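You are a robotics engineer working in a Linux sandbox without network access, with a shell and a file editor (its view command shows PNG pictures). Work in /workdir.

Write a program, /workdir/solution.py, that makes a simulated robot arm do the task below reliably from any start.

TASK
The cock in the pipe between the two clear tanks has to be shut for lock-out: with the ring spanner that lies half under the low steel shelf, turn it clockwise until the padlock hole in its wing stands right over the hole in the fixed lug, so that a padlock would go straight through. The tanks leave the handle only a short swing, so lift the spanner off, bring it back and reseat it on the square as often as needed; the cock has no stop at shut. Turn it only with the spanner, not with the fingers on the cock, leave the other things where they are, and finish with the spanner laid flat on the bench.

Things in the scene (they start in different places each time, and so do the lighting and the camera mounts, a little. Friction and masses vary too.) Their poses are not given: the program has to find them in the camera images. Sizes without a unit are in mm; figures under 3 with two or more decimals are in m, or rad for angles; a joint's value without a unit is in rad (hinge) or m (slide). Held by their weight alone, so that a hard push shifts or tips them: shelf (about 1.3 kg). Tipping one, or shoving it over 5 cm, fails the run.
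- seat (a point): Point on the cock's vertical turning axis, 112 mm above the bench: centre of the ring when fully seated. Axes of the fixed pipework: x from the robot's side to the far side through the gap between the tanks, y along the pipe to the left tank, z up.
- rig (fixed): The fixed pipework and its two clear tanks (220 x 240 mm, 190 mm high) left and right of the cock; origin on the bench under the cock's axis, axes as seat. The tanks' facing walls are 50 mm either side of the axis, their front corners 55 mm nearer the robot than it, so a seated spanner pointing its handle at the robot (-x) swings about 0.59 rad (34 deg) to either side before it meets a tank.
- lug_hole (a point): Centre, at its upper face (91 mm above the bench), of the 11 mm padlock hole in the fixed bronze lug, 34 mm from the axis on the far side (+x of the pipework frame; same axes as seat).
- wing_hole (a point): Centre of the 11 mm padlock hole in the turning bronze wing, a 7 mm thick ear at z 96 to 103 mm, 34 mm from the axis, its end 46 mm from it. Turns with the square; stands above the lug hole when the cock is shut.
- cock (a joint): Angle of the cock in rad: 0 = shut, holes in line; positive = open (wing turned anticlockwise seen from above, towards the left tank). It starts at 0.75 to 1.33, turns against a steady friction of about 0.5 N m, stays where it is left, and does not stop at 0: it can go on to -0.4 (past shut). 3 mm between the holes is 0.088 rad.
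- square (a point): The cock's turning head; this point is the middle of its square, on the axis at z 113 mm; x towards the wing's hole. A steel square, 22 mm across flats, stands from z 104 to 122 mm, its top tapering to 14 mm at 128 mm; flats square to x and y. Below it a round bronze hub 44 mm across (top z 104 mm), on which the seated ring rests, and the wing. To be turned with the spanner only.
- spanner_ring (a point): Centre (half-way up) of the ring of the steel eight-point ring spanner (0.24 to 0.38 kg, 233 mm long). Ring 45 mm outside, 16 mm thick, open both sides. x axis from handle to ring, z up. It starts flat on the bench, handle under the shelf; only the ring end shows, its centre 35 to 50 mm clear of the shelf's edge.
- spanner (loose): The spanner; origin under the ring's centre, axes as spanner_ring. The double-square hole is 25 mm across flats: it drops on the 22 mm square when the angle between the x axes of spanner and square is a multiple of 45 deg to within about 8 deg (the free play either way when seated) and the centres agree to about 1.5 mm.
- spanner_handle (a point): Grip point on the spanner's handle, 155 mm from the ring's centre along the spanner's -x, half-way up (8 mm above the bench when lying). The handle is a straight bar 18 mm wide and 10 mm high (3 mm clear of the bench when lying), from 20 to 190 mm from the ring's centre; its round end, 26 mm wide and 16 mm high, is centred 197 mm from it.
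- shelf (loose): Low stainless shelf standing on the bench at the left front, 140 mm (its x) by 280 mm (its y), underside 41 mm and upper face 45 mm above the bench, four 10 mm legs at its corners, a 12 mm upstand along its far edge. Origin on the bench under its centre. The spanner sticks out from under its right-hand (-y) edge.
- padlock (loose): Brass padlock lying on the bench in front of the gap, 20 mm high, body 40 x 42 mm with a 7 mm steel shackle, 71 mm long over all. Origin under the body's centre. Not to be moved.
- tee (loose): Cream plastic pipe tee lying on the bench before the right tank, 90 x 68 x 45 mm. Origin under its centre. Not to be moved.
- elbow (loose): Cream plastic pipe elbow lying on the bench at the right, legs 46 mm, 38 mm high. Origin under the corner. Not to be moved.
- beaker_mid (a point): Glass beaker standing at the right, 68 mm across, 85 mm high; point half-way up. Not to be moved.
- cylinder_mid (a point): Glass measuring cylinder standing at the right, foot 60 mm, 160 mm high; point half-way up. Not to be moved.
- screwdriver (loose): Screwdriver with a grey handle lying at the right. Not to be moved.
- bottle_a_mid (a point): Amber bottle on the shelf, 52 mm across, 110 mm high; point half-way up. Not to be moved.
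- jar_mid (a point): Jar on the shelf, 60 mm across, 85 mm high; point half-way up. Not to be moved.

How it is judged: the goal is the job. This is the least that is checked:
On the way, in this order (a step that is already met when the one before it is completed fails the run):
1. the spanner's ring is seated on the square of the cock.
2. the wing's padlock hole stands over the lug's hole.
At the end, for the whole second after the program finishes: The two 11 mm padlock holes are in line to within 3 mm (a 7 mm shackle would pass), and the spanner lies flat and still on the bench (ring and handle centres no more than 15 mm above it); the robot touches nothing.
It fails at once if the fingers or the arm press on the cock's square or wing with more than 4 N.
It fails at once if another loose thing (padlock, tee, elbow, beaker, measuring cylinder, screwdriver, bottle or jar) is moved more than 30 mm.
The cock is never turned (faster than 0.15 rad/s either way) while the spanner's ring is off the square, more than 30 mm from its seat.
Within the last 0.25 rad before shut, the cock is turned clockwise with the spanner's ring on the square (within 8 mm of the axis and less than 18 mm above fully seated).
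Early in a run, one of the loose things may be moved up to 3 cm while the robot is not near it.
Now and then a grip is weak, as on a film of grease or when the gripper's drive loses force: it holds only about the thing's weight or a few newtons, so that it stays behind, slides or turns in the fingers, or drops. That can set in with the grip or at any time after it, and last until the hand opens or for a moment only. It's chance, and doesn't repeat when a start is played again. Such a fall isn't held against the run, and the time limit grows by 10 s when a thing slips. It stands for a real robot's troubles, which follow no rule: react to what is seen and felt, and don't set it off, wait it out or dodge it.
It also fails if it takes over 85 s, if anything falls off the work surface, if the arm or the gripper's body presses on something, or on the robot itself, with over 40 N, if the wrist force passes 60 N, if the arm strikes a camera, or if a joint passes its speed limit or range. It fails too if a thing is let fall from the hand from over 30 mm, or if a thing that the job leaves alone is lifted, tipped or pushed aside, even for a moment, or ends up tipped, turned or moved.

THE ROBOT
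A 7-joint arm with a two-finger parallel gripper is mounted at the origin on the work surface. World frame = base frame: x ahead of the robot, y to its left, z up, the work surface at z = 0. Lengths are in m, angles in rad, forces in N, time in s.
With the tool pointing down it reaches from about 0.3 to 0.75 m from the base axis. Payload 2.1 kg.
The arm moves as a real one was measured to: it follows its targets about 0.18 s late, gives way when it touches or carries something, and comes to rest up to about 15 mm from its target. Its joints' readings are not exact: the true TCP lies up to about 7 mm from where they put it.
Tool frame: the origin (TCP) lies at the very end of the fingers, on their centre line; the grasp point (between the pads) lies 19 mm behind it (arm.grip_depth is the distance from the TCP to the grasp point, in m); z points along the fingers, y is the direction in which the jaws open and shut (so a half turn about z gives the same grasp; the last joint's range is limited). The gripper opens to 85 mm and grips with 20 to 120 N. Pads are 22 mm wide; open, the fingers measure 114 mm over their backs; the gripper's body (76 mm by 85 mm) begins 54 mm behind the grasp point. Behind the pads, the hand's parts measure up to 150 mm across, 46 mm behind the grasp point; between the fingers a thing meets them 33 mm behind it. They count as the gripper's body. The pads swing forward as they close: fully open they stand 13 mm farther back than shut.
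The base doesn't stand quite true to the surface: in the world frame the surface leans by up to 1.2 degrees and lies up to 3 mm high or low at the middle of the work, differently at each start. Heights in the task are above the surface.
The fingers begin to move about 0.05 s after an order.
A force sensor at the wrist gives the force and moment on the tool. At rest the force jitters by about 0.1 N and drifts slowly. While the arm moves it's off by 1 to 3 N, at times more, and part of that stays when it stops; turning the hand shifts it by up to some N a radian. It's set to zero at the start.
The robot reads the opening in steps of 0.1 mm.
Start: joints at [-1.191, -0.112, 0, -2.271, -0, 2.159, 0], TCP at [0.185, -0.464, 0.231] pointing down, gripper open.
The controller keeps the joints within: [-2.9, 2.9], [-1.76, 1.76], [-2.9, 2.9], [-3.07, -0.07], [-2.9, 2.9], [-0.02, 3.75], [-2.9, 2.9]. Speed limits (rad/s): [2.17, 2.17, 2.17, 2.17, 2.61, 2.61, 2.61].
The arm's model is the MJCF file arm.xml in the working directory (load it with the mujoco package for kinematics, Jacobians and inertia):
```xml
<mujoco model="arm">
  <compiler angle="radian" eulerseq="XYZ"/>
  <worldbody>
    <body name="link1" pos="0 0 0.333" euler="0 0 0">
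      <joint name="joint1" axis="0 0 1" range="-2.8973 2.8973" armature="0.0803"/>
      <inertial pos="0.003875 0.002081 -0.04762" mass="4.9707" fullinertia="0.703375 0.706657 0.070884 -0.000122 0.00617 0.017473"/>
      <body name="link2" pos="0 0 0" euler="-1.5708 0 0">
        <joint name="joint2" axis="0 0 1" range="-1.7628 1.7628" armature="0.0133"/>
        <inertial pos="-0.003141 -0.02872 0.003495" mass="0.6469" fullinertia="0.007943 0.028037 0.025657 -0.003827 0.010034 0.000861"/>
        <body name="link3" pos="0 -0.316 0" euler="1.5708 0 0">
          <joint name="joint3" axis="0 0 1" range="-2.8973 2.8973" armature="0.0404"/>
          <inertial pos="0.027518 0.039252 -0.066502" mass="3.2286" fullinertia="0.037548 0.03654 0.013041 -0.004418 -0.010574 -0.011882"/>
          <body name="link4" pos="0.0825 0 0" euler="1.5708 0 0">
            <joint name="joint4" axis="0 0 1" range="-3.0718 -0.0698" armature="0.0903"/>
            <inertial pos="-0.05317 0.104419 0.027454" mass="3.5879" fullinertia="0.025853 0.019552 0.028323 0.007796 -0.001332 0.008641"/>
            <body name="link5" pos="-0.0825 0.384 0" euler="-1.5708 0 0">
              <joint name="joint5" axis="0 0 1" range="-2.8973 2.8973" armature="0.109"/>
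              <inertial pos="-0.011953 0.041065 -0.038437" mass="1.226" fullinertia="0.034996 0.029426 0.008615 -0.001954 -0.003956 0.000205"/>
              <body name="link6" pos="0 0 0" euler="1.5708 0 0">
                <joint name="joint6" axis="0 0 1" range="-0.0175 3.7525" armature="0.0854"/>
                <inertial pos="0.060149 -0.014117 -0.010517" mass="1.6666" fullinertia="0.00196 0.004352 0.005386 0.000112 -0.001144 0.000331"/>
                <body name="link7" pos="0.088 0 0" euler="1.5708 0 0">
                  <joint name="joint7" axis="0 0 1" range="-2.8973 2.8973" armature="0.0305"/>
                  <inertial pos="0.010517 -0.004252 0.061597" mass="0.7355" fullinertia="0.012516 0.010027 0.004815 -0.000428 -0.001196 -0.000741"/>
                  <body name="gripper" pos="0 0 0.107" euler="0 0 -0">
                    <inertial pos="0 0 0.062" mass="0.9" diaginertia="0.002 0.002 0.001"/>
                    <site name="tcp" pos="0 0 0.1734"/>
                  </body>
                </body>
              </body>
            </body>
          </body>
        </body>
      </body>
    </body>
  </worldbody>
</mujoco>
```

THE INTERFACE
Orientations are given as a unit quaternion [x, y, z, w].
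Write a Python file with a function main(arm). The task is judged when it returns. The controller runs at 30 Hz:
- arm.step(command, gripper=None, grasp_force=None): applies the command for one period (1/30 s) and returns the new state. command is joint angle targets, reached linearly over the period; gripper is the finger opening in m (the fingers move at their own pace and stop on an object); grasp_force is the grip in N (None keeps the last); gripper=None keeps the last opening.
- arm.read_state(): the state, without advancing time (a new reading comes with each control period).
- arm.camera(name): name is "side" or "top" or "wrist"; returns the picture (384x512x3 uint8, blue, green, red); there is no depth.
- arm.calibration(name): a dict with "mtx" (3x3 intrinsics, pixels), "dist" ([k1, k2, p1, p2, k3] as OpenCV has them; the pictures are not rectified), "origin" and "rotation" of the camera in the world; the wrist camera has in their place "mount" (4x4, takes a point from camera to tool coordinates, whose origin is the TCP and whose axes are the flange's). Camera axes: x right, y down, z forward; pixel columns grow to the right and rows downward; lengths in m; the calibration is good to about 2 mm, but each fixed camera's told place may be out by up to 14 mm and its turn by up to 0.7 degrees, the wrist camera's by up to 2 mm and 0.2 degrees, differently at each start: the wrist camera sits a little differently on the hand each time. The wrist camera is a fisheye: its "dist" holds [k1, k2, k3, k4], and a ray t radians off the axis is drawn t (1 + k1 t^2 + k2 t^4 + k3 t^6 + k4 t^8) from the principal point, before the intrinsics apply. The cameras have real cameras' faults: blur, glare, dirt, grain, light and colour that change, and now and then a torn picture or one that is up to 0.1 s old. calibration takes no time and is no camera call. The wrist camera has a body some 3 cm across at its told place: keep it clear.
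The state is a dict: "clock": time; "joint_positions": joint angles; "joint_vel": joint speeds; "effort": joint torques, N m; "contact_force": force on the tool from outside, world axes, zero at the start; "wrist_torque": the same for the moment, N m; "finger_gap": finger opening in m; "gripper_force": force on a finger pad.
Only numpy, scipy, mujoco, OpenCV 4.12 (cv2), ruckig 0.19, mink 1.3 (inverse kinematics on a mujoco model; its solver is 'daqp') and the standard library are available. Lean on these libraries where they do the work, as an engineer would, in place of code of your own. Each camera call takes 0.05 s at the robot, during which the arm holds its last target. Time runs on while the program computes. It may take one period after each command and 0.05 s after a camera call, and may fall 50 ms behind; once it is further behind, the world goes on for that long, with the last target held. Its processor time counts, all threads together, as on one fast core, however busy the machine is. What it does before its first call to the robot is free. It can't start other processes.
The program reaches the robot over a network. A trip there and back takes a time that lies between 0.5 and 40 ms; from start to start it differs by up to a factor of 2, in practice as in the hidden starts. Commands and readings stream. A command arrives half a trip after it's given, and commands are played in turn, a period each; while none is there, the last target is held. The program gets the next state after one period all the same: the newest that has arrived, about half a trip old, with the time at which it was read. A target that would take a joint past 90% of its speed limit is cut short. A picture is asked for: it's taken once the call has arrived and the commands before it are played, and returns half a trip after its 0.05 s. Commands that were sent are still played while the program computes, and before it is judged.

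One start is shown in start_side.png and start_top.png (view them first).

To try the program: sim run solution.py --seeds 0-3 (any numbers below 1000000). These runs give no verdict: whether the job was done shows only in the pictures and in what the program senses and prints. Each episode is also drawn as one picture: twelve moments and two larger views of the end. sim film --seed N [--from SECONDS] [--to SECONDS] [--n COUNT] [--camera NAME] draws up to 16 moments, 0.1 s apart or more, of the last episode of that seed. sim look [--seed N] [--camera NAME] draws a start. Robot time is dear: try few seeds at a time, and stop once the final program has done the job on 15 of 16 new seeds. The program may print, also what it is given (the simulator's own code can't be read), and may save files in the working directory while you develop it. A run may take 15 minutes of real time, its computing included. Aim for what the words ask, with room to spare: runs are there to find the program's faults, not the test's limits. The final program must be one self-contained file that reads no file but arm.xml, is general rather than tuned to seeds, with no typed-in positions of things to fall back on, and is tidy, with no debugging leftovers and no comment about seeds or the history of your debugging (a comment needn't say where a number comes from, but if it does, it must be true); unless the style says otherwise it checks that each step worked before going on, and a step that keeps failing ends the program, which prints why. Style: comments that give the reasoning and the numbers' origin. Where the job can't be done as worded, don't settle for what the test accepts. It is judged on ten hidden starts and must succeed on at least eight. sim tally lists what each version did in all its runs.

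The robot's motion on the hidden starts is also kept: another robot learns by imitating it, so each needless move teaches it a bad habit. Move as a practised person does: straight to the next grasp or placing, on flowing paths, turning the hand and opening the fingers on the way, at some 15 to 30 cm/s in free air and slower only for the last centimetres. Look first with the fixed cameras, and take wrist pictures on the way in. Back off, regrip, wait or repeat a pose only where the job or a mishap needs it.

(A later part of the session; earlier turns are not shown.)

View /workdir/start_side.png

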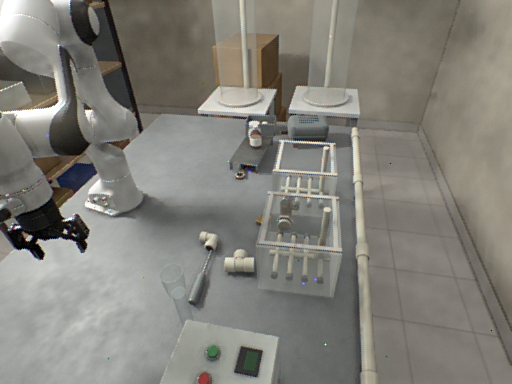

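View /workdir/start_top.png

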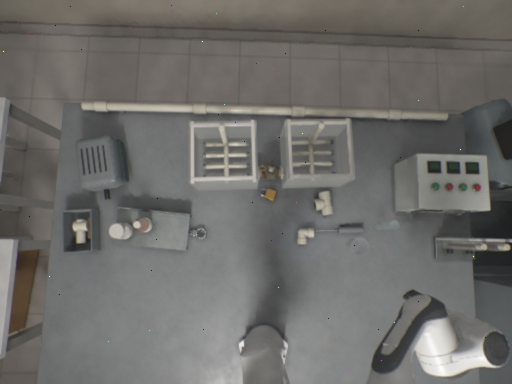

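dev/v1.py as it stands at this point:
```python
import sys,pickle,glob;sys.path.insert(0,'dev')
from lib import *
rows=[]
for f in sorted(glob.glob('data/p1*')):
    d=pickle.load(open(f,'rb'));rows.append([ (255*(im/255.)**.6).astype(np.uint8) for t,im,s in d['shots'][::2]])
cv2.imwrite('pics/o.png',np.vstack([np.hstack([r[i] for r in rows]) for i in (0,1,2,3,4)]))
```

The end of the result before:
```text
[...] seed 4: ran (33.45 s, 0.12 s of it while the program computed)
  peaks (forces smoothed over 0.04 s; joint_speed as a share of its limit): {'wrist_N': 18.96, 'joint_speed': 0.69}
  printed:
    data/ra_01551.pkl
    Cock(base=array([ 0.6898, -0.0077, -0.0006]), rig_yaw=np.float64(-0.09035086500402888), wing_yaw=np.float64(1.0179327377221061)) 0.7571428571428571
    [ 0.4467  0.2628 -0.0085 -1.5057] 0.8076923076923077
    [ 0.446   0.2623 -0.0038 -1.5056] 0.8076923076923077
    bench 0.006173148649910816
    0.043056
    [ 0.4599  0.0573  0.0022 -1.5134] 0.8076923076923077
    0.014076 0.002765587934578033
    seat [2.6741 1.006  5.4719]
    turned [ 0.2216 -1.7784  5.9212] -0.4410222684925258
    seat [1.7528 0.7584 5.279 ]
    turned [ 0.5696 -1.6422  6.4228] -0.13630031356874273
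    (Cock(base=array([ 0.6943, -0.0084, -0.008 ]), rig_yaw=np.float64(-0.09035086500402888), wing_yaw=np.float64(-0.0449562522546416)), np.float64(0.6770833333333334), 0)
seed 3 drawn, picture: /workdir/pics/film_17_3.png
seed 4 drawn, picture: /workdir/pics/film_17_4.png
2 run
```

```bash
cd /workdir; cat > dev/tr.py <<'E'
import sys,pickle,numpy as np
np.set_printoptions(precision=1,suppress=True,linewidth=190,floatmode='fixed',formatter={'float':lambda x:'%6.1f'%x})
L=pickle.load(open(sys.argv[1],'rb'));t0,t1,st=float(sys.argv[2]),float(sys.argv[3]),int(sys.argv[4]);mk=dict(L['marks'])
for i,(ref,pose,s,reach) in enumerate(L['ticks']):
    if t0<=s['clock']<=t1:
        if i in mk:print('---',mk[i])
        if i%st==0:
            c,n=np.cos(pose[3]),np.sin(pose[3]);R=np.array([[c,n,0],[-n,c,0],[0,0,1]])
            print('%5.2f'%s['clock'],pose*[1e3,1e3,1e3,100],'e',(pose-ref)*1e3,'F',R@s['contact_force'],'M',R@s['wrist_torque']*100,'g %.1f %.0f'%(s['finger_gap']*1e3,s['gripper_force']))
E
cat > dev/sheet.py <<'E'
import sys,pickle,numpy as np,cv2
L=pickle.load(open(sys.argv[1],'rb'));T=[]
for n,im,R,o,s in L['looks'][int(sys.argv[2]):int(sys.argv[3])]:
    im=(255*np.clip(im/np.percentile(im,98),0,1)**.85).astype(np.uint8);cv2.putText(im,'%.1f'%s['clock'],(5,375),0,.7,(0,255,255),2);T.append(im)
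while len(T)%4:T.append(T[0]*0)
cv2.imwrite('pics/o.png',np.vstack([np.hstack(T[i:i+4]) for i in range(0,len(T),4)]))
E
python dev/tr.py data/ra_01551.pkl 5.5 34 4; python dev/sheet.py data/ra_01551.pkl 0 16
```

View /workdir/pics/o.png

View /workdir/pics/film_17_4.png

```text
 5.64 [ 450.4  266.2   92.6 -157.5] e [   0.6   -0.1   -2.4   -3.9] F [  -2.1   -0.1   -1.1] M [   4.0   10.4    0.2] g 64.0 0
 5.78 [ 450.4  266.1   73.4 -157.5] e [   0.8    0.1    5.2   -9.6] F [  -1.0   -0.8   -0.6] M [   0.6    9.8   -0.2] g 64.0 0
 5.91 [ 451.3  266.6   64.0 -156.6] e [   2.8    1.8   17.2  -22.6] F [  -1.3   -0.3    1.3] M [   7.4    8.7   -1.0] g 64.0 0
 6.04 [ 448.3  264.8   44.7 -153.9] e [   0.9    1.3   12.6  -20.4] F [  -1.0   -0.0   -0.1] M [   3.5    7.8   -1.0] g 64.0 0
 6.23 [ 444.0  262.1   20.0 -151.1] e [  -2.8   -0.7   -4.8   -4.4] F [  -1.0   -0.5   -2.1] M [   0.9    8.3    0.0] g 64.0 0
 6.37 [ 445.2  262.9   19.6 -151.1] e [  -1.2    0.3    1.0   -5.1] F [  -1.1   -0.6    0.6] M [   5.1    7.5    0.2] g 64.0 0
--- touch
 6.50 [ 446.5  263.4   19.0 -151.1] e [   0.4    1.0    6.3   -5.5] F [  -1.4   -0.3    0.3] M [   5.1    8.5   -0.3] g 64.0 0
 6.63 [ 446.0  263.0   14.5 -151.1] e [  -0.1    0.7    5.1   -5.6] F [  -0.9   -0.3    0.5] M [   3.5    8.1   -0.5] g 64.0 0
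 6.77 [ 444.9  262.3    7.2 -151.1] e [  -1.2   -0.0    2.4   -5.6] F [  -1.2   -0.3   -0.3] M [   3.9    8.1   -1.0] g 64.0 0
 6.90 [ 444.2  261.8    0.6 -151.1] e [  -1.8   -0.5    0.5   -5.4] F [  -1.2   -0.0   -0.2] M [   2.7    6.7   -0.4] g 64.0 0
 7.03 [ 444.3  262.5    1.1 -151.0] e [  -1.8    0.2    1.5   -4.2] F [   0.5  -13.0    8.2] M [-381.3  -29.3    1.1] g 59.5 5
 7.17 [ 445.2  263.7    6.3 -150.9] e [  -0.9    1.3    2.0   -3.2] F [  -1.3   -0.3   -1.4] M [   6.3    3.7   -4.3] g 43.1 65
 7.30 [ 445.4  262.2    6.4 -151.1] e [  -0.7   -0.2   -0.7   -5.5] F [  -1.0    0.3   -2.0] M [   6.5    2.0   -2.3] g 43.1 65
 7.43 [ 444.9  261.6    5.9 -151.1] e [  -1.1   -0.7   -1.3   -5.8] F [  -1.3   -0.2   -1.9] M [   4.3   11.8   -3.4] g 43.1 65
 7.57 [ 444.9  261.6    5.9 -151.1] e [  -1.1   -0.7   -1.3   -5.8] F [  -1.3   -0.1   -1.7] M [   6.1    9.0   -3.2] g 43.1 65
--- drag
 7.70 [ 444.9  261.6    5.9 -151.1] e [  -1.1   -0.6   -1.3   -5.8] F [  -1.2   -0.1   -1.8] M [   6.4   10.0   -2.7] g 43.1 65
 7.83 [ 445.0  261.4    5.9 -151.0] e [  -1.2    2.2   -1.3   -4.8] F [  -1.8   -0.3   -1.9] M [   3.9   22.2   -2.6] g 43.1 65
 7.97 [ 447.1  256.3    5.8 -150.7] e [  -0.1   11.2   -1.6   -1.5] F [  -3.5   -0.1   -0.9] M [  -0.1   40.1    0.4] g 43.1 65
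 8.10 [ 449.4  237.0    5.8 -150.8] e [   0.7   16.3   -1.8   -2.1] F [  -2.0   -0.4   -1.4] M [   3.6   29.9   -0.5] g 43.1 65
 8.23 [ 451.0  207.9    5.8 -150.9] e [   0.5   13.7   -2.1   -3.6] F [  -1.0    0.3   -0.8] M [   1.8   10.5   -0.4] g 43.1 65
 8.37 [ 452.2  179.8    5.8 -150.9] e [  -0.0   12.3   -2.3   -3.8] F [  -1.4   -0.7   -1.7] M [   2.6    7.7   -0.4] g 43.1 65
 8.50 [ 453.5  154.6    5.8 -150.8] e [  -0.5   13.7   -2.5   -2.6] F [  -1.4   -1.5   -1.9] M [   1.8   11.3   -0.2] g 43.1 65
 8.63 [ 455.2  129.1    5.9 -150.8] e [  -0.5   14.8   -2.7   -1.9] F [  -1.1   -0.8   -2.4] M [   1.4   11.4   -0.9] g 43.1 65
 8.77 [ 457.1  102.0    6.1 -150.8] e [  -0.3   14.0   -2.8   -2.4] F [  -1.7    0.1   -2.1] M [   4.9    6.2   -0.6] g 43.1 65
 8.90 [ 458.8   75.8    6.3 -150.8] e [  -0.0    8.7   -2.8   -2.8] F [  -0.9    0.0   -2.1] M [   3.4  -10.5   -0.9] g 43.1 65
 9.03 [ 459.5   59.3    6.4 -150.8] e [   0.2    0.7   -2.8   -2.5] F [   0.5   -0.2   -2.1] M [   3.5  -22.7   -0.7] g 43.1 65
 9.17 [ 459.7   56.7    6.5 -150.7] e [   0.3   -1.1   -2.7   -1.7] F [  -0.9   -0.5   -1.8] M [   4.7   -5.3   -1.2] g 43.1 65
 9.30 [ 460.0   57.3    7.0 -150.6] e [   0.6   -0.4   -2.1   -0.5] F [  -1.2   -0.3   -0.1] M [   1.3    8.1   -0.5] g 52.6 0
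 9.43 [ 461.7   57.5    9.4 -150.6] e [   2.3   -0.2    0.3   -0.5] F [  -1.5   -0.5    0.1] M [   3.5    7.2   -0.1] g 64.0 0
 9.63 [ 461.4   57.5    9.9 -150.6] e [   2.0   -0.9    0.7   -0.4] F [  -1.1   -0.2    0.2] M [   3.2    6.4   -0.2] g 64.0 0
 9.77 [ 460.6   59.6    9.7 -150.2] e [   1.7   -6.6    0.2    3.8] F [  -0.1   -0.3    0.4] M [   6.0   -3.4   -0.4] g 64.0 0
 9.90 [ 458.9   72.3    9.8 -150.0] e [   1.1  -15.1   -0.5    7.4] F [   0.6   -1.5    0.0] M [   2.6   -8.9   -0.7] g 64.0 0
10.03 [ 456.6  100.1   11.2 -150.2] e [   0.5  -19.5   -0.1    7.3] F [   0.3   -1.2   -0.3] M [  -0.6   -1.6   -1.1] g 64.0 0
10.22 [ 454.5  151.4   14.2 -150.4] e [   0.3   -2.6    1.6    7.2] F [  -3.7    0.2    0.6] M [   6.7   29.3    0.0] g 63.5 0
10.36 [ 453.7  170.2   13.9 -150.6] e [   0.9  -10.8    0.3    6.4] F [  -1.5   -0.3   -0.8] M [   1.1   11.6   -0.6] g 44.6 0
10.49 [ 453.9  182.1   13.7 -151.3] e [   1.8  -12.4   -0.2    0.6] F [  -0.4   -0.5   -0.3] M [   4.9    3.9   -0.4] g 40.0 0
10.62 [ 452.5  195.0   13.9 -151.0] e [   0.6   -2.1    3.4    3.9] F [  -1.4   -0.4    0.6] M [   5.1   14.7   -0.1] g 40.0 0
10.76 [ 450.4  200.5   10.3 -150.6] e [  -1.5    3.3    2.1    7.2] F [  -1.8   -0.8   -0.3] M [  -3.3   18.4   -0.9] g 40.0 0
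10.89 [ 450.7  198.3    8.4 -151.1] e [  -1.2    1.2    0.2    2.9] F [  -1.3   -0.5    0.1] M [   4.3    8.9   -1.0] g 35.3 0
11.03 [ 451.9  196.1    8.6 -151.6] e [   0.0   -1.0    0.4   -2.3] F [  -1.0   -0.5    2.5] M [ -14.5    1.0   -4.3] g 16.0 58
11.16 [ 452.4  196.3    8.9 -151.6] e [   0.4   -0.9    0.8   -2.3] F [  -1.0   -0.3    0.5] M [  -0.0    3.2   -1.1] g 14.1 121
11.29 [ 452.4  196.3    8.9 -151.6] e [   0.4   -0.8    0.8   -2.2] F [  -1.1   -0.3    0.5] M [   0.8    1.8   -0.9] g 14.1 121
--- lift
11.49 [ 460.1   56.5    8.8 -151.6] e [   0.2   -0.8   -1.0   -2.2] F [  -0.8   -0.2   -1.5] M [   0.1    0.9   -1.1] g 14.1 121
11.62 [ 460.3   56.8   11.9 -151.5] e [   0.3   -0.6   -8.7   -1.8] F [  -0.9   -0.5   -4.8] M [   1.1   30.2   -1.3] g 14.1 120
11.76 [ 461.0   57.4   27.6 -151.5] e [   1.1    0.0  -17.7   -1.2] F [  -1.8   -0.3   -5.3] M [   2.6   28.9   -0.4] g 14.1 120
11.89 [ 461.9   57.8   59.3 -151.5] e [   1.9    0.5  -19.7   -1.2] F [  -0.9   -1.1   -2.9] M [   7.7   27.0    0.0] g 14.1 120
12.08 [ 460.6   57.4  109.0 -151.4] e [   0.1    0.2   -3.5   -8.1] F [  -1.1    0.1   -0.5] M [   6.6   22.7   -0.5] g 14.1 120
12.22 [ 459.8   56.2  125.1 -149.9] e [  -4.3    0.7  -11.3  -41.4] F [  -1.2   -0.5   -2.9] M [   2.3   25.8   -2.8] g 14.1 120
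12.35 [ 465.8   55.3  137.0 -142.2] e [  -6.5    3.2   -9.3  -74.5] F [  -1.1    0.6   -2.3] M [   4.1   29.9   -3.0] g 14.1 120
12.48 [ 479.6   53.3  146.6 -128.1] e [  -4.7    6.4   -0.7  -92.8] F [  -1.4    0.8   -2.2] M [  26.0   32.2    2.4] g 14.1 120
12.62 [ 492.3   47.0  149.2 -110.6] e [  -4.9    5.7    2.4  -91.2] F [  -0.6    0.4   -2.1] M [   3.4   23.6    1.6] g 14.1 120
12.75 [ 503.1   39.7  146.8  -93.1] e [  -7.0    3.9    0.5  -90.2] F [  -0.5   -0.9   -2.5] M [  -4.8   20.5    0.2] g 14.1 120
12.88 [ 515.7   34.3  144.4  -75.8] e [  -7.3    4.1   -1.5  -90.5] F [   0.8    0.3   -3.0] M [  -2.5   21.6   -0.3] g 14.1 120
13.02 [ 529.8   29.7  144.2  -58.5] e [  -6.2    5.0   -1.2  -90.1] F [   0.9    0.7   -2.3] M [   0.6   18.3    2.4] g 14.1 120
13.15 [ 543.2   23.9  144.6  -41.3] e [  -5.7    4.8   -0.3  -91.5] F [   2.0   -0.6   -3.5] M [  -2.2   15.1    2.9] g 14.1 120
13.28 [ 555.3   17.2  144.6  -24.4] e [  -6.6    3.7    0.1  -96.4] F [   1.9    0.4   -2.5] M [  -7.3   13.6    3.0] g 14.1 120
13.42 [ 566.9   11.0  144.2   -7.6] e [  -9.1    3.0    0.3  -95.8] F [   1.9   -0.4   -2.8] M [ -11.8   21.2    2.7] g 14.1 120
13.55 [ 583.5    7.2  144.5    9.1] e [ -12.9    4.3    0.9  -57.1] F [   2.0   -2.3   -2.7] M [ -20.6   26.5    5.8] g 14.1 120
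13.68 [ 609.1    2.5  144.7   19.7] e [ -15.5    3.9    1.3  -19.3] F [   1.7   -1.6   -2.8] M [ -24.2   20.3    6.6] g 14.1 120
13.82 [ 640.7   -2.0  144.4   23.2] e [ -13.1    2.5    1.0   -0.2] F [   3.7   -3.2   -3.3] M [ -25.6    5.2    4.0] g 14.1 120
13.95 [ 668.9   -4.3  143.6   23.3] e [  -8.4    2.3    0.2    0.9] F [   4.0   -2.4   -3.1] M [ -21.4   -4.2    3.8] g 14.1 120
14.08 [ 686.9   -5.5  143.2   23.3] e [  -1.3    2.0   -0.2    0.9] F [   5.6   -1.9   -3.2] M [ -22.7  -13.8    3.5] g 14.1 120
14.22 [ 691.4   -5.8  143.3   23.3] e [   1.6    1.8   -0.1    0.9] F [   3.3   -1.9   -2.8] M [ -15.0    5.9    3.7] g 14.1 120
--- seat
14.42 [ 691.4   -6.0  143.3   23.3] e [   1.5    1.7   -0.1    0.6] F [   3.5   -1.8   -2.9] M [ -14.0    9.2    4.7] g 14.1 120
14.55 [ 691.4   -6.1  143.3   23.3] e [   1.5    1.6    1.3    0.4] F [   3.4   -1.6   -3.0] M [ -11.7    9.6    4.7] g 14.1 120
14.68 [ 691.4   -6.1  141.4   23.3] e [   1.5    1.6    3.4    0.4] F [   3.4   -1.8   -2.8] M [ -16.7    9.2    4.1] g 14.1 120
14.82 [ 691.1   -6.1  137.3   23.3] e [   1.3    1.6    3.4    0.4] F [   3.3   -2.1   -3.0] M [ -13.3   10.6    4.5] g 14.1 120
14.95 [ 691.0   -6.1  133.1   23.3] e [   1.2    1.6    3.2    0.4] F [   3.2   -2.0   -2.8] M [ -16.5    9.6    4.6] g 14.1 120
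15.08 [ 691.0   -6.1  129.0   23.3] e [   1.2    1.6    3.0    0.4] F [   3.2   -2.2   -2.9] M [ -17.1   10.2    4.6] g 14.1 120
15.22 [ 691.1   -6.1  125.0   23.3] e [   1.3    1.5    3.1    0.4] F [   3.3   -1.9   -2.9] M [ -14.9    9.3    4.0] g 14.1 120
15.35 [ 691.1   -6.2  121.1   23.3] e [   1.3    1.5    3.1    0.4] F [   3.3   -2.5   -2.9] M [ -14.7    9.4    4.2] g 14.1 120
15.48 [ 691.2   -6.2  117.1   23.3] e [   1.4    1.5    3.1    0.3] F [   3.0   -2.0   -2.8] M [ -17.8    9.8    2.3] g 14.1 120
15.62 [ 691.3   -6.2  113.1   23.3] e [   1.4    1.5    3.2    0.3] F [   3.2   -2.0   -2.7] M [ -14.0   10.8    4.7] g 14.1 120
15.75 [ 691.8   -6.3  110.6   23.3] e [   2.0    1.4    4.6    0.2] F [   1.5   -2.2   -0.0] M [ -25.9   23.3   -2.3] g 14.1 121
15.88 [ 692.3   -6.6  110.4   23.2] e [   2.5    1.1    5.4   -0.2] F [   1.9   -2.8   -0.5] M [ -23.4   13.6   -2.2] g 14.1 121
--- turn
16.07 [ 692.5   -6.7  110.8   23.2] e [   2.7    1.0    5.9   -0.1] F [   1.9   -2.5    0.1] M [ -30.1   21.4   -4.3] g 14.1 121
16.21 [ 692.5   -6.8  110.8   23.2] e [   2.6    0.9    5.8   12.9] F [   1.7   -2.0   -0.1] M [ -15.4   15.3    4.1] g 14.1 121
16.34 [ 692.4   -7.3  110.5   20.6] e [   2.3    0.3    5.1   39.9] F [   1.7   -2.4   -0.4] M [ -16.7   19.3   11.6] g 14.1 121
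16.48 [ 691.6   -7.7  110.5   14.1] e [   1.3   -0.2    4.7   41.6] F [   0.5   -2.1    0.4] M [ -22.8   37.4    4.0] g 14.1 121
16.61 [ 690.8   -7.9  110.5    7.3] e [   0.3   -0.5    4.3   40.0] F [   1.4   -3.2   -0.3] M [ -27.6   37.2    8.1] g 14.1 121
16.74 [ 690.8   -9.0  110.6    0.9] e [   0.1   -1.7    4.0   43.3] F [   0.0   -3.5    0.0] M [ -64.7   67.4   39.4] g 14.1 121
16.88 [ 690.6   -9.3  110.6   -5.2] e [  -0.3   -2.0    3.5   48.4] F [   1.2   -3.3    0.1] M [ -76.3   21.6   36.5] g 14.1 121
17.01 [ 690.6   -9.3  111.3  -11.9] e [  -0.6   -2.2    3.8   48.9] F [   2.3   -3.7   -1.1] M [ -79.7   12.6   31.5] g 14.1 121
17.14 [ 690.5   -9.4  111.5  -18.5] e [  -1.0   -2.3    3.6   49.0] F [   1.9   -3.4   -1.6] M [ -81.9    7.6   33.7] g 14.1 120
17.27 [ 690.4   -9.4  111.4  -25.2] e [  -1.3   -2.4    3.0   48.8] F [   1.8   -4.0   -1.1] M [ -85.5    9.0   30.2] g 14.1 120
17.41 [ 690.3   -9.5  111.3  -31.9] e [  -1.6   -2.6    2.6   48.3] F [   1.7   -3.8   -1.4] M [ -84.3    6.1   30.4] g 14.1 120
17.54 [ 690.2   -9.6  111.4  -38.6] e [  -1.9   -2.7    2.2   47.9] F [   1.2   -3.2   -1.4] M [ -85.5    4.0   25.9] g 14.1 120
17.68 [ 690.1   -9.6  111.4  -45.3] e [  -2.3   -2.9    1.8   45.5] F [   2.0   -3.1   -1.4] M [ -83.8    4.3   26.4] g 14.1 120
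17.81 [ 690.1   -9.5  111.4  -51.2] e [  -2.4   -2.9    1.5   24.3] F [   1.7   -2.7   -1.0] M [ -75.8   -2.0   20.6] g 14.1 120
17.94 [ 690.0   -9.5  111.3  -53.1] e [  -2.5   -2.8    1.4    9.0] F [   1.7   -2.1   -1.8] M [ -57.2  -14.8   22.8] g 14.1 120
18.07 [ 690.0   -9.5  111.3  -53.1] e [  -2.5   -2.8    1.4    9.0] F [   1.5   -2.2   -1.5] M [ -56.3   -5.5   24.9] g 14.1 120
18.21 [ 690.0   -9.5  111.3  -53.1] e [  -2.5   -2.8    1.4    9.0] F [   1.6   -2.4   -1.4] M [ -56.5   -4.8   25.1] g 14.1 120
18.34 [ 690.0   -9.5  111.3  -53.1] e [  -2.5   -2.8    1.4    9.0] F [   1.5   -2.4   -1.3] M [ -57.8   -2.1   23.7] g 14.1 120
--- off
18.54 [ 690.0   -9.5  111.3  -53.1] e [  -2.5   -2.8    1.4    1.9] F [   1.5   -2.2   -1.5] M [ -59.8   -4.7   22.3] g 14.1 120
18.68 [ 690.5   -8.9  111.3  -51.9] e [  -2.0   -2.2    1.4  -26.2] F [   0.6   -1.8   -1.0] M [ -53.4   11.3   -4.2] g 14.1 120
18.81 [ 690.9   -8.1  111.5  -47.6] e [  -1.6   -1.5    1.6  -33.2] F [   0.9   -1.8   -1.6] M [ -37.1   24.6  -14.2] g 14.1 120
18.94 [ 691.1   -7.5  111.6  -43.6] e [  -1.4   -0.9    1.5  -14.6] F [   1.0   -2.2   -1.1] M [ -37.9   24.4  -10.7] g 14.1 120
19.07 [ 691.2   -7.4  112.3  -42.9] e [  -0.9   -0.6   -2.7   -9.1] F [   1.7   -1.3   -2.9] M [ -30.1   12.8  -10.5] g 14.1 120
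19.21 [ 690.8   -7.6  119.4  -43.0] e [  -0.3   -0.3   -7.9   -9.2] F [   2.8   -1.5   -3.8] M [ -27.9  -10.7   -8.7] g 14.1 120
19.34 [ 690.0   -7.9  132.4  -43.0] e [  -0.1   -0.3   -5.9   -9.6] F [   2.3   -0.5   -2.1] M [  -5.2    9.8    1.4] g 14.1 120
19.48 [ 689.3   -7.9  141.4  -43.0] e [  -0.5   -0.2    0.1   -9.6] F [   1.8   -0.4   -2.0] M [  -5.5   14.6    2.1] g 14.1 120
19.67 [ 689.2   -7.9  142.1  -43.0] e [  -0.6   -0.2    0.7  -12.2] F [   2.4   -0.5   -2.8] M [  -7.5    7.9   -2.0] g 14.1 120
19.80 [ 690.1   -6.7  141.9  -41.3] e [   0.3    1.0    0.6  -30.1] F [   1.7    0.4   -2.7] M [   5.3   11.6    0.4] g 14.1 120
19.93 [ 690.8   -6.3  140.7  -35.3] e [   0.9    1.4   -0.6  -65.0] F [   2.5    0.7   -2.8] M [   7.4   11.8    1.0] g 14.1 120
20.07 [ 690.9   -6.7  140.1  -22.8] e [   1.0    1.0   -1.2  -91.0] F [   2.7   -0.1   -2.6] M [   2.8   13.1    1.1] g 14.1 120
20.20 [ 690.3   -7.3  140.8   -5.8] e [   0.5    0.4   -0.6  -92.9] F [   3.0   -1.2   -2.3] M [ -10.4   14.2    3.4] g 14.1 120
20.33 [ 689.4   -7.5  141.4   11.8] e [  -0.4    0.2    0.1  -81.4] F [   2.2   -1.8   -2.6] M [ -16.7   19.2    3.7] g 14.1 120
20.47 [ 688.8   -6.9  142.0   27.0] e [  -1.0    0.7    0.7  -50.2] F [   2.2   -2.5   -2.2] M [ -24.1   14.5    5.7] g 14.1 120
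20.60 [ 689.5   -6.6  142.2   36.2] e [  -0.3    1.1    0.8  -16.6] F [   3.4   -3.4   -2.7] M [ -27.1   10.6    6.1] g 14.1 120
20.73 [ 690.1   -6.6  141.7   39.1] e [   0.3    1.1    0.4    1.0] F [   3.4   -2.9   -2.8] M [ -23.7    7.9    4.8] g 14.1 120
--- seat
20.87 [ 690.1   -6.6  141.6   39.1] e [   0.2    1.1    0.3    1.5] F [   3.4   -2.5   -3.0] M [ -14.3   13.9    4.3] g 14.1 120
21.00 [ 690.1   -6.6  141.6   39.1] e [   0.2    1.1    1.7    1.5] F [   3.4   -2.4   -2.8] M [ -17.4    9.6    3.7] g 14.1 120
21.13 [ 690.3   -6.7  139.5   39.1] e [   0.5    1.0    3.6    1.5] F [   3.3   -2.0   -2.4] M [ -15.6   10.3    4.5] g 14.1 120
21.27 [ 690.7   -6.7  135.4   39.1] e [   0.9    1.0    3.4    1.4] F [   3.3   -2.1   -2.6] M [ -17.7   10.7    4.9] g 14.1 120
21.40 [ 690.9   -6.7  131.0   39.1] e [   1.0    1.0    3.1    1.4] F [   3.4   -2.4   -3.0] M [ -16.6    8.7    4.8] g 14.1 120
21.53 [ 691.0   -6.8  126.9   39.1] e [   1.1    0.9    2.9    1.4] F [   3.2   -2.4   -2.9] M [ -16.1   10.1    5.1] g 14.1 120
21.67 [ 691.0   -6.8  122.9   39.1] e [   1.2    0.9    3.0    1.4] F [   3.5   -2.3   -2.7] M [ -18.7   11.3    1.4] g 14.1 120
21.80 [ 691.1   -6.8  119.0   39.1] e [   1.3    0.9    3.0    1.4] F [   3.3   -2.3   -2.6] M [ -18.9   10.6    2.7] g 14.1 120
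21.93 [ 691.1   -6.8  115.1   39.1] e [   1.3    0.9    3.1    1.4] F [   3.3   -2.4   -2.4] M [ -17.7   11.2    5.4] g 14.1 120
22.07 [ 691.5   -6.8  111.5   39.1] e [   1.6    0.8    3.5    1.4] F [   2.4   -2.2   -0.7] M [  -8.4   28.0   10.6] g 14.1 120
22.20 [ 691.4   -6.8  110.0   39.1] e [   1.6    0.8    4.1    1.3] F [   1.2   -2.4    0.6] M [ -13.7   36.0    7.1] g 14.1 121
22.33 [ 691.6   -6.9  110.7   39.1] e [   1.8    0.8    4.7    1.3] F [   0.8   -2.3   -0.5] M [ -12.4   52.4    8.3] g 14.1 121
--- turn
22.53 [ 691.6   -6.9  110.6   39.1] e [   1.7    0.8    4.6    8.4] F [   1.1   -2.1   -0.1] M [ -12.1   53.0    8.1] g 14.1 121
22.67 [ 691.5   -7.4  110.7   37.6] e [   1.5    0.2    4.4   36.8] F [   2.1   -2.8   -0.2] M [ -17.4   21.1   10.2] g 14.1 121
22.80 [ 691.0   -7.7  110.9   31.7] e [   0.9   -0.2    4.2   44.4] F [   0.9   -1.9    0.2] M [ -12.6   32.5   11.4] g 14.1 121
22.93 [ 690.9   -8.2  111.3   25.0] e [   0.5   -0.7    4.2   43.6] F [   1.4   -4.4   -1.0] M [ -74.5   35.2   30.5] g 14.1 121
23.07 [ 691.0   -9.0  111.3   19.0] e [   0.5   -1.6    3.8   49.9] F [   1.5   -3.9   -1.1] M [ -63.9   32.4   43.3] g 14.1 121
23.20 [ 690.9   -9.1  111.1   12.5] e [   0.2   -1.8    3.2   52.0] F [   1.1   -3.2   -0.7] M [ -67.6   43.8   43.2] g 14.1 121
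23.33 [ 690.9   -9.1  111.0    5.8] e [  -0.0   -1.9    2.8   52.1] F [   0.5   -3.7   -1.0] M [ -75.8   60.5   40.9] g 14.1 121
23.47 [ 690.8   -9.2  110.6   -0.9] e [  -0.3   -2.1    2.0   51.6] F [  -0.3   -3.7   -0.2] M [ -80.0   64.4   37.2] g 14.1 121
23.60 [ 690.6   -9.2  110.8   -7.6] e [  -0.6   -2.2    1.8   50.8] F [   1.2   -3.8   -1.0] M [ -84.1   25.5   32.5] g 14.1 121
23.73 [ 690.5   -9.3  111.7  -14.4] e [  -0.9   -2.3    2.3   48.7] F [   2.4   -3.8   -1.1] M [ -79.8    9.4   32.7] g 14.1 120
23.87 [ 690.5   -9.4  111.8  -20.4] e [  -1.1   -2.5    2.2   28.6] F [   2.3   -3.0   -1.7] M [ -73.5    5.8   26.8] g 14.1 120
24.00 [ 690.4   -9.3  111.8  -22.6] e [  -1.2   -2.4    2.1   11.7] F [   2.5   -2.5   -1.6] M [ -58.7   -7.8   25.9] g 14.1 120
24.13 [ 690.4   -9.3  111.8  -22.7] e [  -1.2   -2.4    2.1   11.5] F [   2.6   -2.6   -2.0] M [ -53.8   -9.5   29.8] g 14.1 120
24.27 [ 690.4   -9.3  111.8  -22.7] e [  -1.2   -2.4    2.1   11.5] F [   2.7   -2.7   -2.0] M [ -57.8  -11.6   25.1] g 14.1 120
24.40 [ 690.4   -9.3  111.8  -22.7] e [  -1.2   -2.4    2.1   11.5] F [   2.7   -2.5   -1.7] M [ -53.3  -12.0   30.4] g 14.1 120
--- off
24.59 [ 690.4   -9.3  111.8  -22.7] e [  -1.2   -2.4    2.1    4.4] F [   2.7   -2.5   -1.8] M [ -53.3  -13.2   29.0] g 14.1 120
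24.73 [ 690.6   -8.6  111.7  -21.4] e [  -0.9   -1.7    2.0  -23.1] F [   0.9   -1.5   -1.2] M [ -41.8   33.9    4.2] g 14.1 120
24.86 [ 690.9   -7.9  111.3  -17.0] e [  -0.7   -0.9    1.6  -29.8] F [   0.8   -1.8   -0.6] M [ -28.8   30.7   -7.8] g 14.1 120
24.99 [ 691.4   -7.4  111.4  -13.0] e [  -0.2   -0.5    1.6  -11.2] F [   0.6   -2.4   -0.8] M [ -28.7   50.4    0.1] g 14.1 120
25.12 [ 691.4   -7.3  112.2  -12.4] e [   0.1   -0.3   -2.7   -5.6] F [   2.6   -1.7   -2.6] M [ -27.4   11.5   -5.9] g 14.1 120
25.26 [ 690.5   -7.3  119.3  -12.4] e [  -0.1    0.0   -7.8   -5.6] F [   2.5   -0.9   -3.9] M [ -12.0   12.5    2.0] g 14.1 120
25.39 [ 690.3   -7.3  132.6  -12.4] e [   0.3    0.3   -5.6   -5.5] F [   2.6   -0.7   -2.6] M [  -8.4    6.8    2.6] g 14.1 120
25.52 [ 689.9   -7.3  141.6  -12.4] e [   0.1    0.4    0.2   -5.5] F [   2.7   -1.4   -1.6] M [  -8.8    6.0    2.6] g 14.1 120
--- away
25.73 [ 689.8   -7.3  142.2  -12.4] e [   0.0    0.4    0.6   -5.5] F [   2.8   -1.1   -3.0] M [  -9.3    8.5    3.5] g 14.1 120
25.86 [ 689.8   -7.1  142.4  -12.2] e [  -0.1    0.6   -4.3   -4.2] F [   2.8   -1.1   -3.7] M [  -9.9    8.4    2.9] g 14.1 120
25.99 [ 689.4   -7.0  149.7  -12.2] e [  -0.4    0.7  -14.3   -3.8] F [   2.1   -1.1   -4.6] M [  -8.7   12.9    2.9] g 14.1 120
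26.12 [ 690.0   -7.0  173.1  -12.2] e [   0.2    0.7  -16.6   -3.7] F [   2.5   -1.1   -3.3] M [  -9.3    8.6    2.6] g 14.1 120
26.26 [ 690.4   -6.9  204.0  -12.2] e [   0.6    0.8  -10.1   -3.6] F [   2.8   -1.3   -2.1] M [  -9.2    5.7    2.9] g 14.1 120
26.39 [ 550.9   10.1  226.5  -12.2] e [   0.0    1.5   -1.8   -0.5] F [   2.2   -1.1   -1.2] M [  -8.8    7.2    2.8] g 14.1 120
26.52 [ 550.7    9.3  232.7  -12.6] e [  -1.1    2.8    1.3   30.5] F [   2.6   -0.8   -2.4] M [  -2.1    9.7    6.4] g 14.1 120
26.66 [ 551.1    4.9  230.3  -18.2] e [  -3.0    4.1   -1.1   68.7] F [   2.5   -0.2   -3.8] M [  -0.7   15.6    5.9] g 14.1 120
26.79 [ 555.0   -3.0  229.6  -30.9] e [  -3.0    5.4   -1.7   92.1] F [   2.3   -0.2   -3.3] M [  -2.5   13.2    3.8] g 14.1 120
26.93 [ 560.3  -13.2  231.1  -48.0] e [  -2.0    5.6   -0.3   93.3] F [   2.0   -0.3   -2.1] M [  -3.5    8.2    1.7] g 14.1 120
27.06 [ 564.3  -23.9  231.9  -65.7] e [  -2.4    5.5    0.5   90.3] F [   0.9    0.4   -2.5] M [  -2.9   11.3    0.6] g 14.1 120
27.19 [ 568.3  -34.2  231.5  -82.9] e [  -2.8    5.7    0.1   90.9] F [  -0.1    0.5   -3.1] M [  -1.6   14.3   -1.0] g 14.1 120
27.32 [ 572.8  -44.6  230.9 -100.2] e [  -2.7    5.8   -0.5   90.7] F [   0.2    0.8   -3.0] M [   1.0   15.4   -1.3] g 14.1 120
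27.46 [ 577.2  -55.0  230.9 -117.2] e [  -2.1    4.7   -0.5   74.8] F [  -0.1   -0.4   -3.4] M [   1.7   13.5   -0.8] g 14.1 120
27.59 [ 580.6  -63.3  231.2 -130.7] e [  -1.2    2.4   -0.2   40.0] F [   0.0   -0.5   -2.6] M [   0.6   13.1   -2.9] g 14.1 120
27.73 [ 582.4  -67.4  231.3 -137.6] e [  -0.5    0.7   -0.1    9.9] F [   0.1   -0.5   -2.8] M [   0.7   15.1   -2.9] g 14.1 120
27.86 [ 582.7  -67.9  231.2 -139.0] e [  -0.3    0.5   -0.1    0.8] F [  -0.9   -0.2   -2.9] M [   3.8   23.6    0.5] g 14.1 120
28.05 [ 607.9 -205.6  231.0 -139.0] e [  -0.2    0.5   -0.4    0.9] F [  -0.7   -0.4   -3.1] M [   2.7   20.1   -0.8] g 14.1 120
28.18 [ 608.0 -205.5  231.0 -138.9] e [   1.4   -2.1   -0.1    2.3] F [  -0.4   -0.5   -3.2] M [   0.0   15.4   -0.7] g 14.1 120
28.32 [ 606.4 -200.8  230.5 -138.9] e [   6.8   -9.7    0.4    8.5] F [   1.8    0.2   -2.5] M [   9.0   -2.4    0.9] g 14.1 120
28.45 [ 597.2 -182.9  228.5 -139.7] e [  11.3  -16.2    0.6   11.9] F [   0.4    0.9   -2.9] M [   9.6   -3.4    1.4] g 14.1 120
28.58 [ 580.5 -151.7  225.8 -141.0] e [  12.3  -16.6    0.7   13.7] F [  -0.9   -0.4   -3.1] M [   5.4   16.1    0.4] g 14.1 120
28.72 [ 561.0 -117.1  223.4 -142.5] e [  11.1  -14.4    1.1   13.9] F [  -0.1   -0.8   -2.6] M [   0.9   29.5   -1.0] g 14.1 120
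28.85 [ 542.4  -85.6  220.8 -144.1] e [  10.7  -15.4    1.4   13.0] F [  -1.1   -0.1   -3.4] M [   0.7   23.6   -0.8] g 14.1 120
28.98 [ 524.7  -54.9  217.6 -145.7] e [  11.2  -17.0    1.1   12.0] F [  -0.8   -0.4   -3.1] M [   3.2   19.4   -0.3] g 14.1 120
29.12 [ 506.8  -22.2  214.3 -147.2] e [  11.6  -16.9    0.6   12.2] F [  -0.8   -0.3   -3.2] M [   4.0   22.5   -1.7] g 14.1 120
29.25 [ 488.7   10.9  211.4 -148.7] e [  10.6  -14.2    1.1   11.8] F [  -0.8   -1.7   -3.3] M [   0.8   30.8   -0.7] g 14.1 120
29.38 [ 472.8   39.1  207.1 -150.0] e [   6.8   -7.5    6.5    8.5] F [  -2.9   -0.5   -1.8] M [   3.3   48.3   -1.3] g 14.1 120
29.52 [ 463.2   54.5  193.6 -150.8] e [   2.4   -1.5   15.1    4.5] F [  -1.9   -0.9   -1.2] M [  -7.9   42.3   -1.6] g 14.1 120
29.65 [ 460.9   57.6  164.8 -151.1] e [   0.9    0.3   19.8    2.6] F [  -1.6   -0.1   -1.9] M [   0.2   22.0    0.1] g 14.1 120
29.78 [ 461.0   57.3  125.7 -151.2] e [   1.0   -0.1   17.8    1.7] F [  -0.4    0.3   -2.2] M [   1.0   27.7   -0.9] g 14.1 120
29.92 [ 461.2   57.3   86.6 -151.2] e [   1.3   -0.0   15.3    1.5] F [  -1.0   -0.4   -3.2] M [   1.3   25.6   -0.5] g 14.1 120
30.05 [ 461.7   57.5   52.7 -151.2] e [   1.7    0.1   10.4    1.4] F [  -0.7   -0.1   -3.8] M [   5.0   24.2   -0.4] g 14.1 120
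30.18 [ 461.2   57.2   30.0 -151.2] e [   1.3   -0.1    3.1    1.4] F [  -0.9   -0.4   -4.4] M [   1.8   27.3   -0.2] g 14.1 120
--- lay
30.32 [ 460.6   57.0   22.0 -151.2] e [   0.7   -0.4   -1.2    1.3] F [  -1.3   -0.5   -4.0] M [   1.1   26.6   -1.5] g 14.1 120
30.45 [ 460.7   57.0   21.9 -151.2] e [   0.7   -0.4    1.3    1.3] F [  -1.0   -0.3   -2.9] M [   3.3   22.8   -0.3] g 14.1 120
30.58 [ 460.7   57.0   19.6 -151.2] e [   0.8   -0.3    3.6    1.3] F [  -1.2   -0.4   -2.7] M [   2.7   24.0   -0.7] g 14.1 120
30.72 [ 460.4   56.9   14.7 -151.2] e [   0.5   -0.5    3.4    1.3] F [  -1.1   -0.5   -2.6] M [   3.1   25.5   -0.4] g 14.1 120
30.85 [ 459.7   56.5    8.9 -151.2] e [  -0.2   -0.8    2.2    1.3] F [  -1.3   -0.6   -1.6] M [   1.7   11.2    1.1] g 14.1 120
30.98 [ 461.1   57.1    8.6 -151.2] e [   1.1   -0.2    3.1    1.3] F [  -0.6   -1.5   -1.1] M [ -12.0    4.3   -1.6] g 18.9 0
31.12 [ 460.1   56.7    7.0 -151.2] e [   0.1   -0.6    1.6    1.3] F [  -0.9   -0.4    0.1] M [   1.6    4.0   -0.4] g 38.5 0
31.25 [ 458.5   56.0    4.4 -151.2] e [  -1.4   -1.3   -1.1    1.3] F [   0.6   -3.1    5.6] M [ -95.8  -37.8    5.3] g 40.0 2
31.38 [ 459.0   56.2    4.6 -151.2] e [  -1.0   -1.1   -1.6    1.3] F [  -1.1   -0.6    0.0] M [   2.9    7.4   -0.7] g 40.0 0
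31.52 [ 459.7   56.6    6.2 -151.2] e [  -0.2   -0.8   -7.6    1.3] F [  -1.0   -0.6   -0.7] M [   2.8    5.7    0.3] g 40.0 0
31.65 [ 461.1   57.2   18.3 -151.2] e [   1.1   -0.2  -13.4    1.3] F [  -1.4   -1.2   -0.6] M [   3.6    8.0   -0.2] g 40.0 0
31.78 [ 462.1   57.6   40.5 -151.2] e [   2.1    0.3  -10.8    1.4] F [  -1.4   -0.5    0.0] M [   5.2    7.5   -0.9] g 40.0 0
31.92 [ 462.3   57.8   60.5 -151.2] e [   2.3    0.4   -2.7    1.4] F [  -1.0   -0.4    1.1] M [   4.3    6.2   -0.3] g 40.0 0
32.05 [ 461.6   57.5   66.8 -151.2] e [   1.7    0.1    1.4    1.5] F [  -1.0   -0.2    1.1] M [   6.2    7.7   -0.0] g 40.0 0
```

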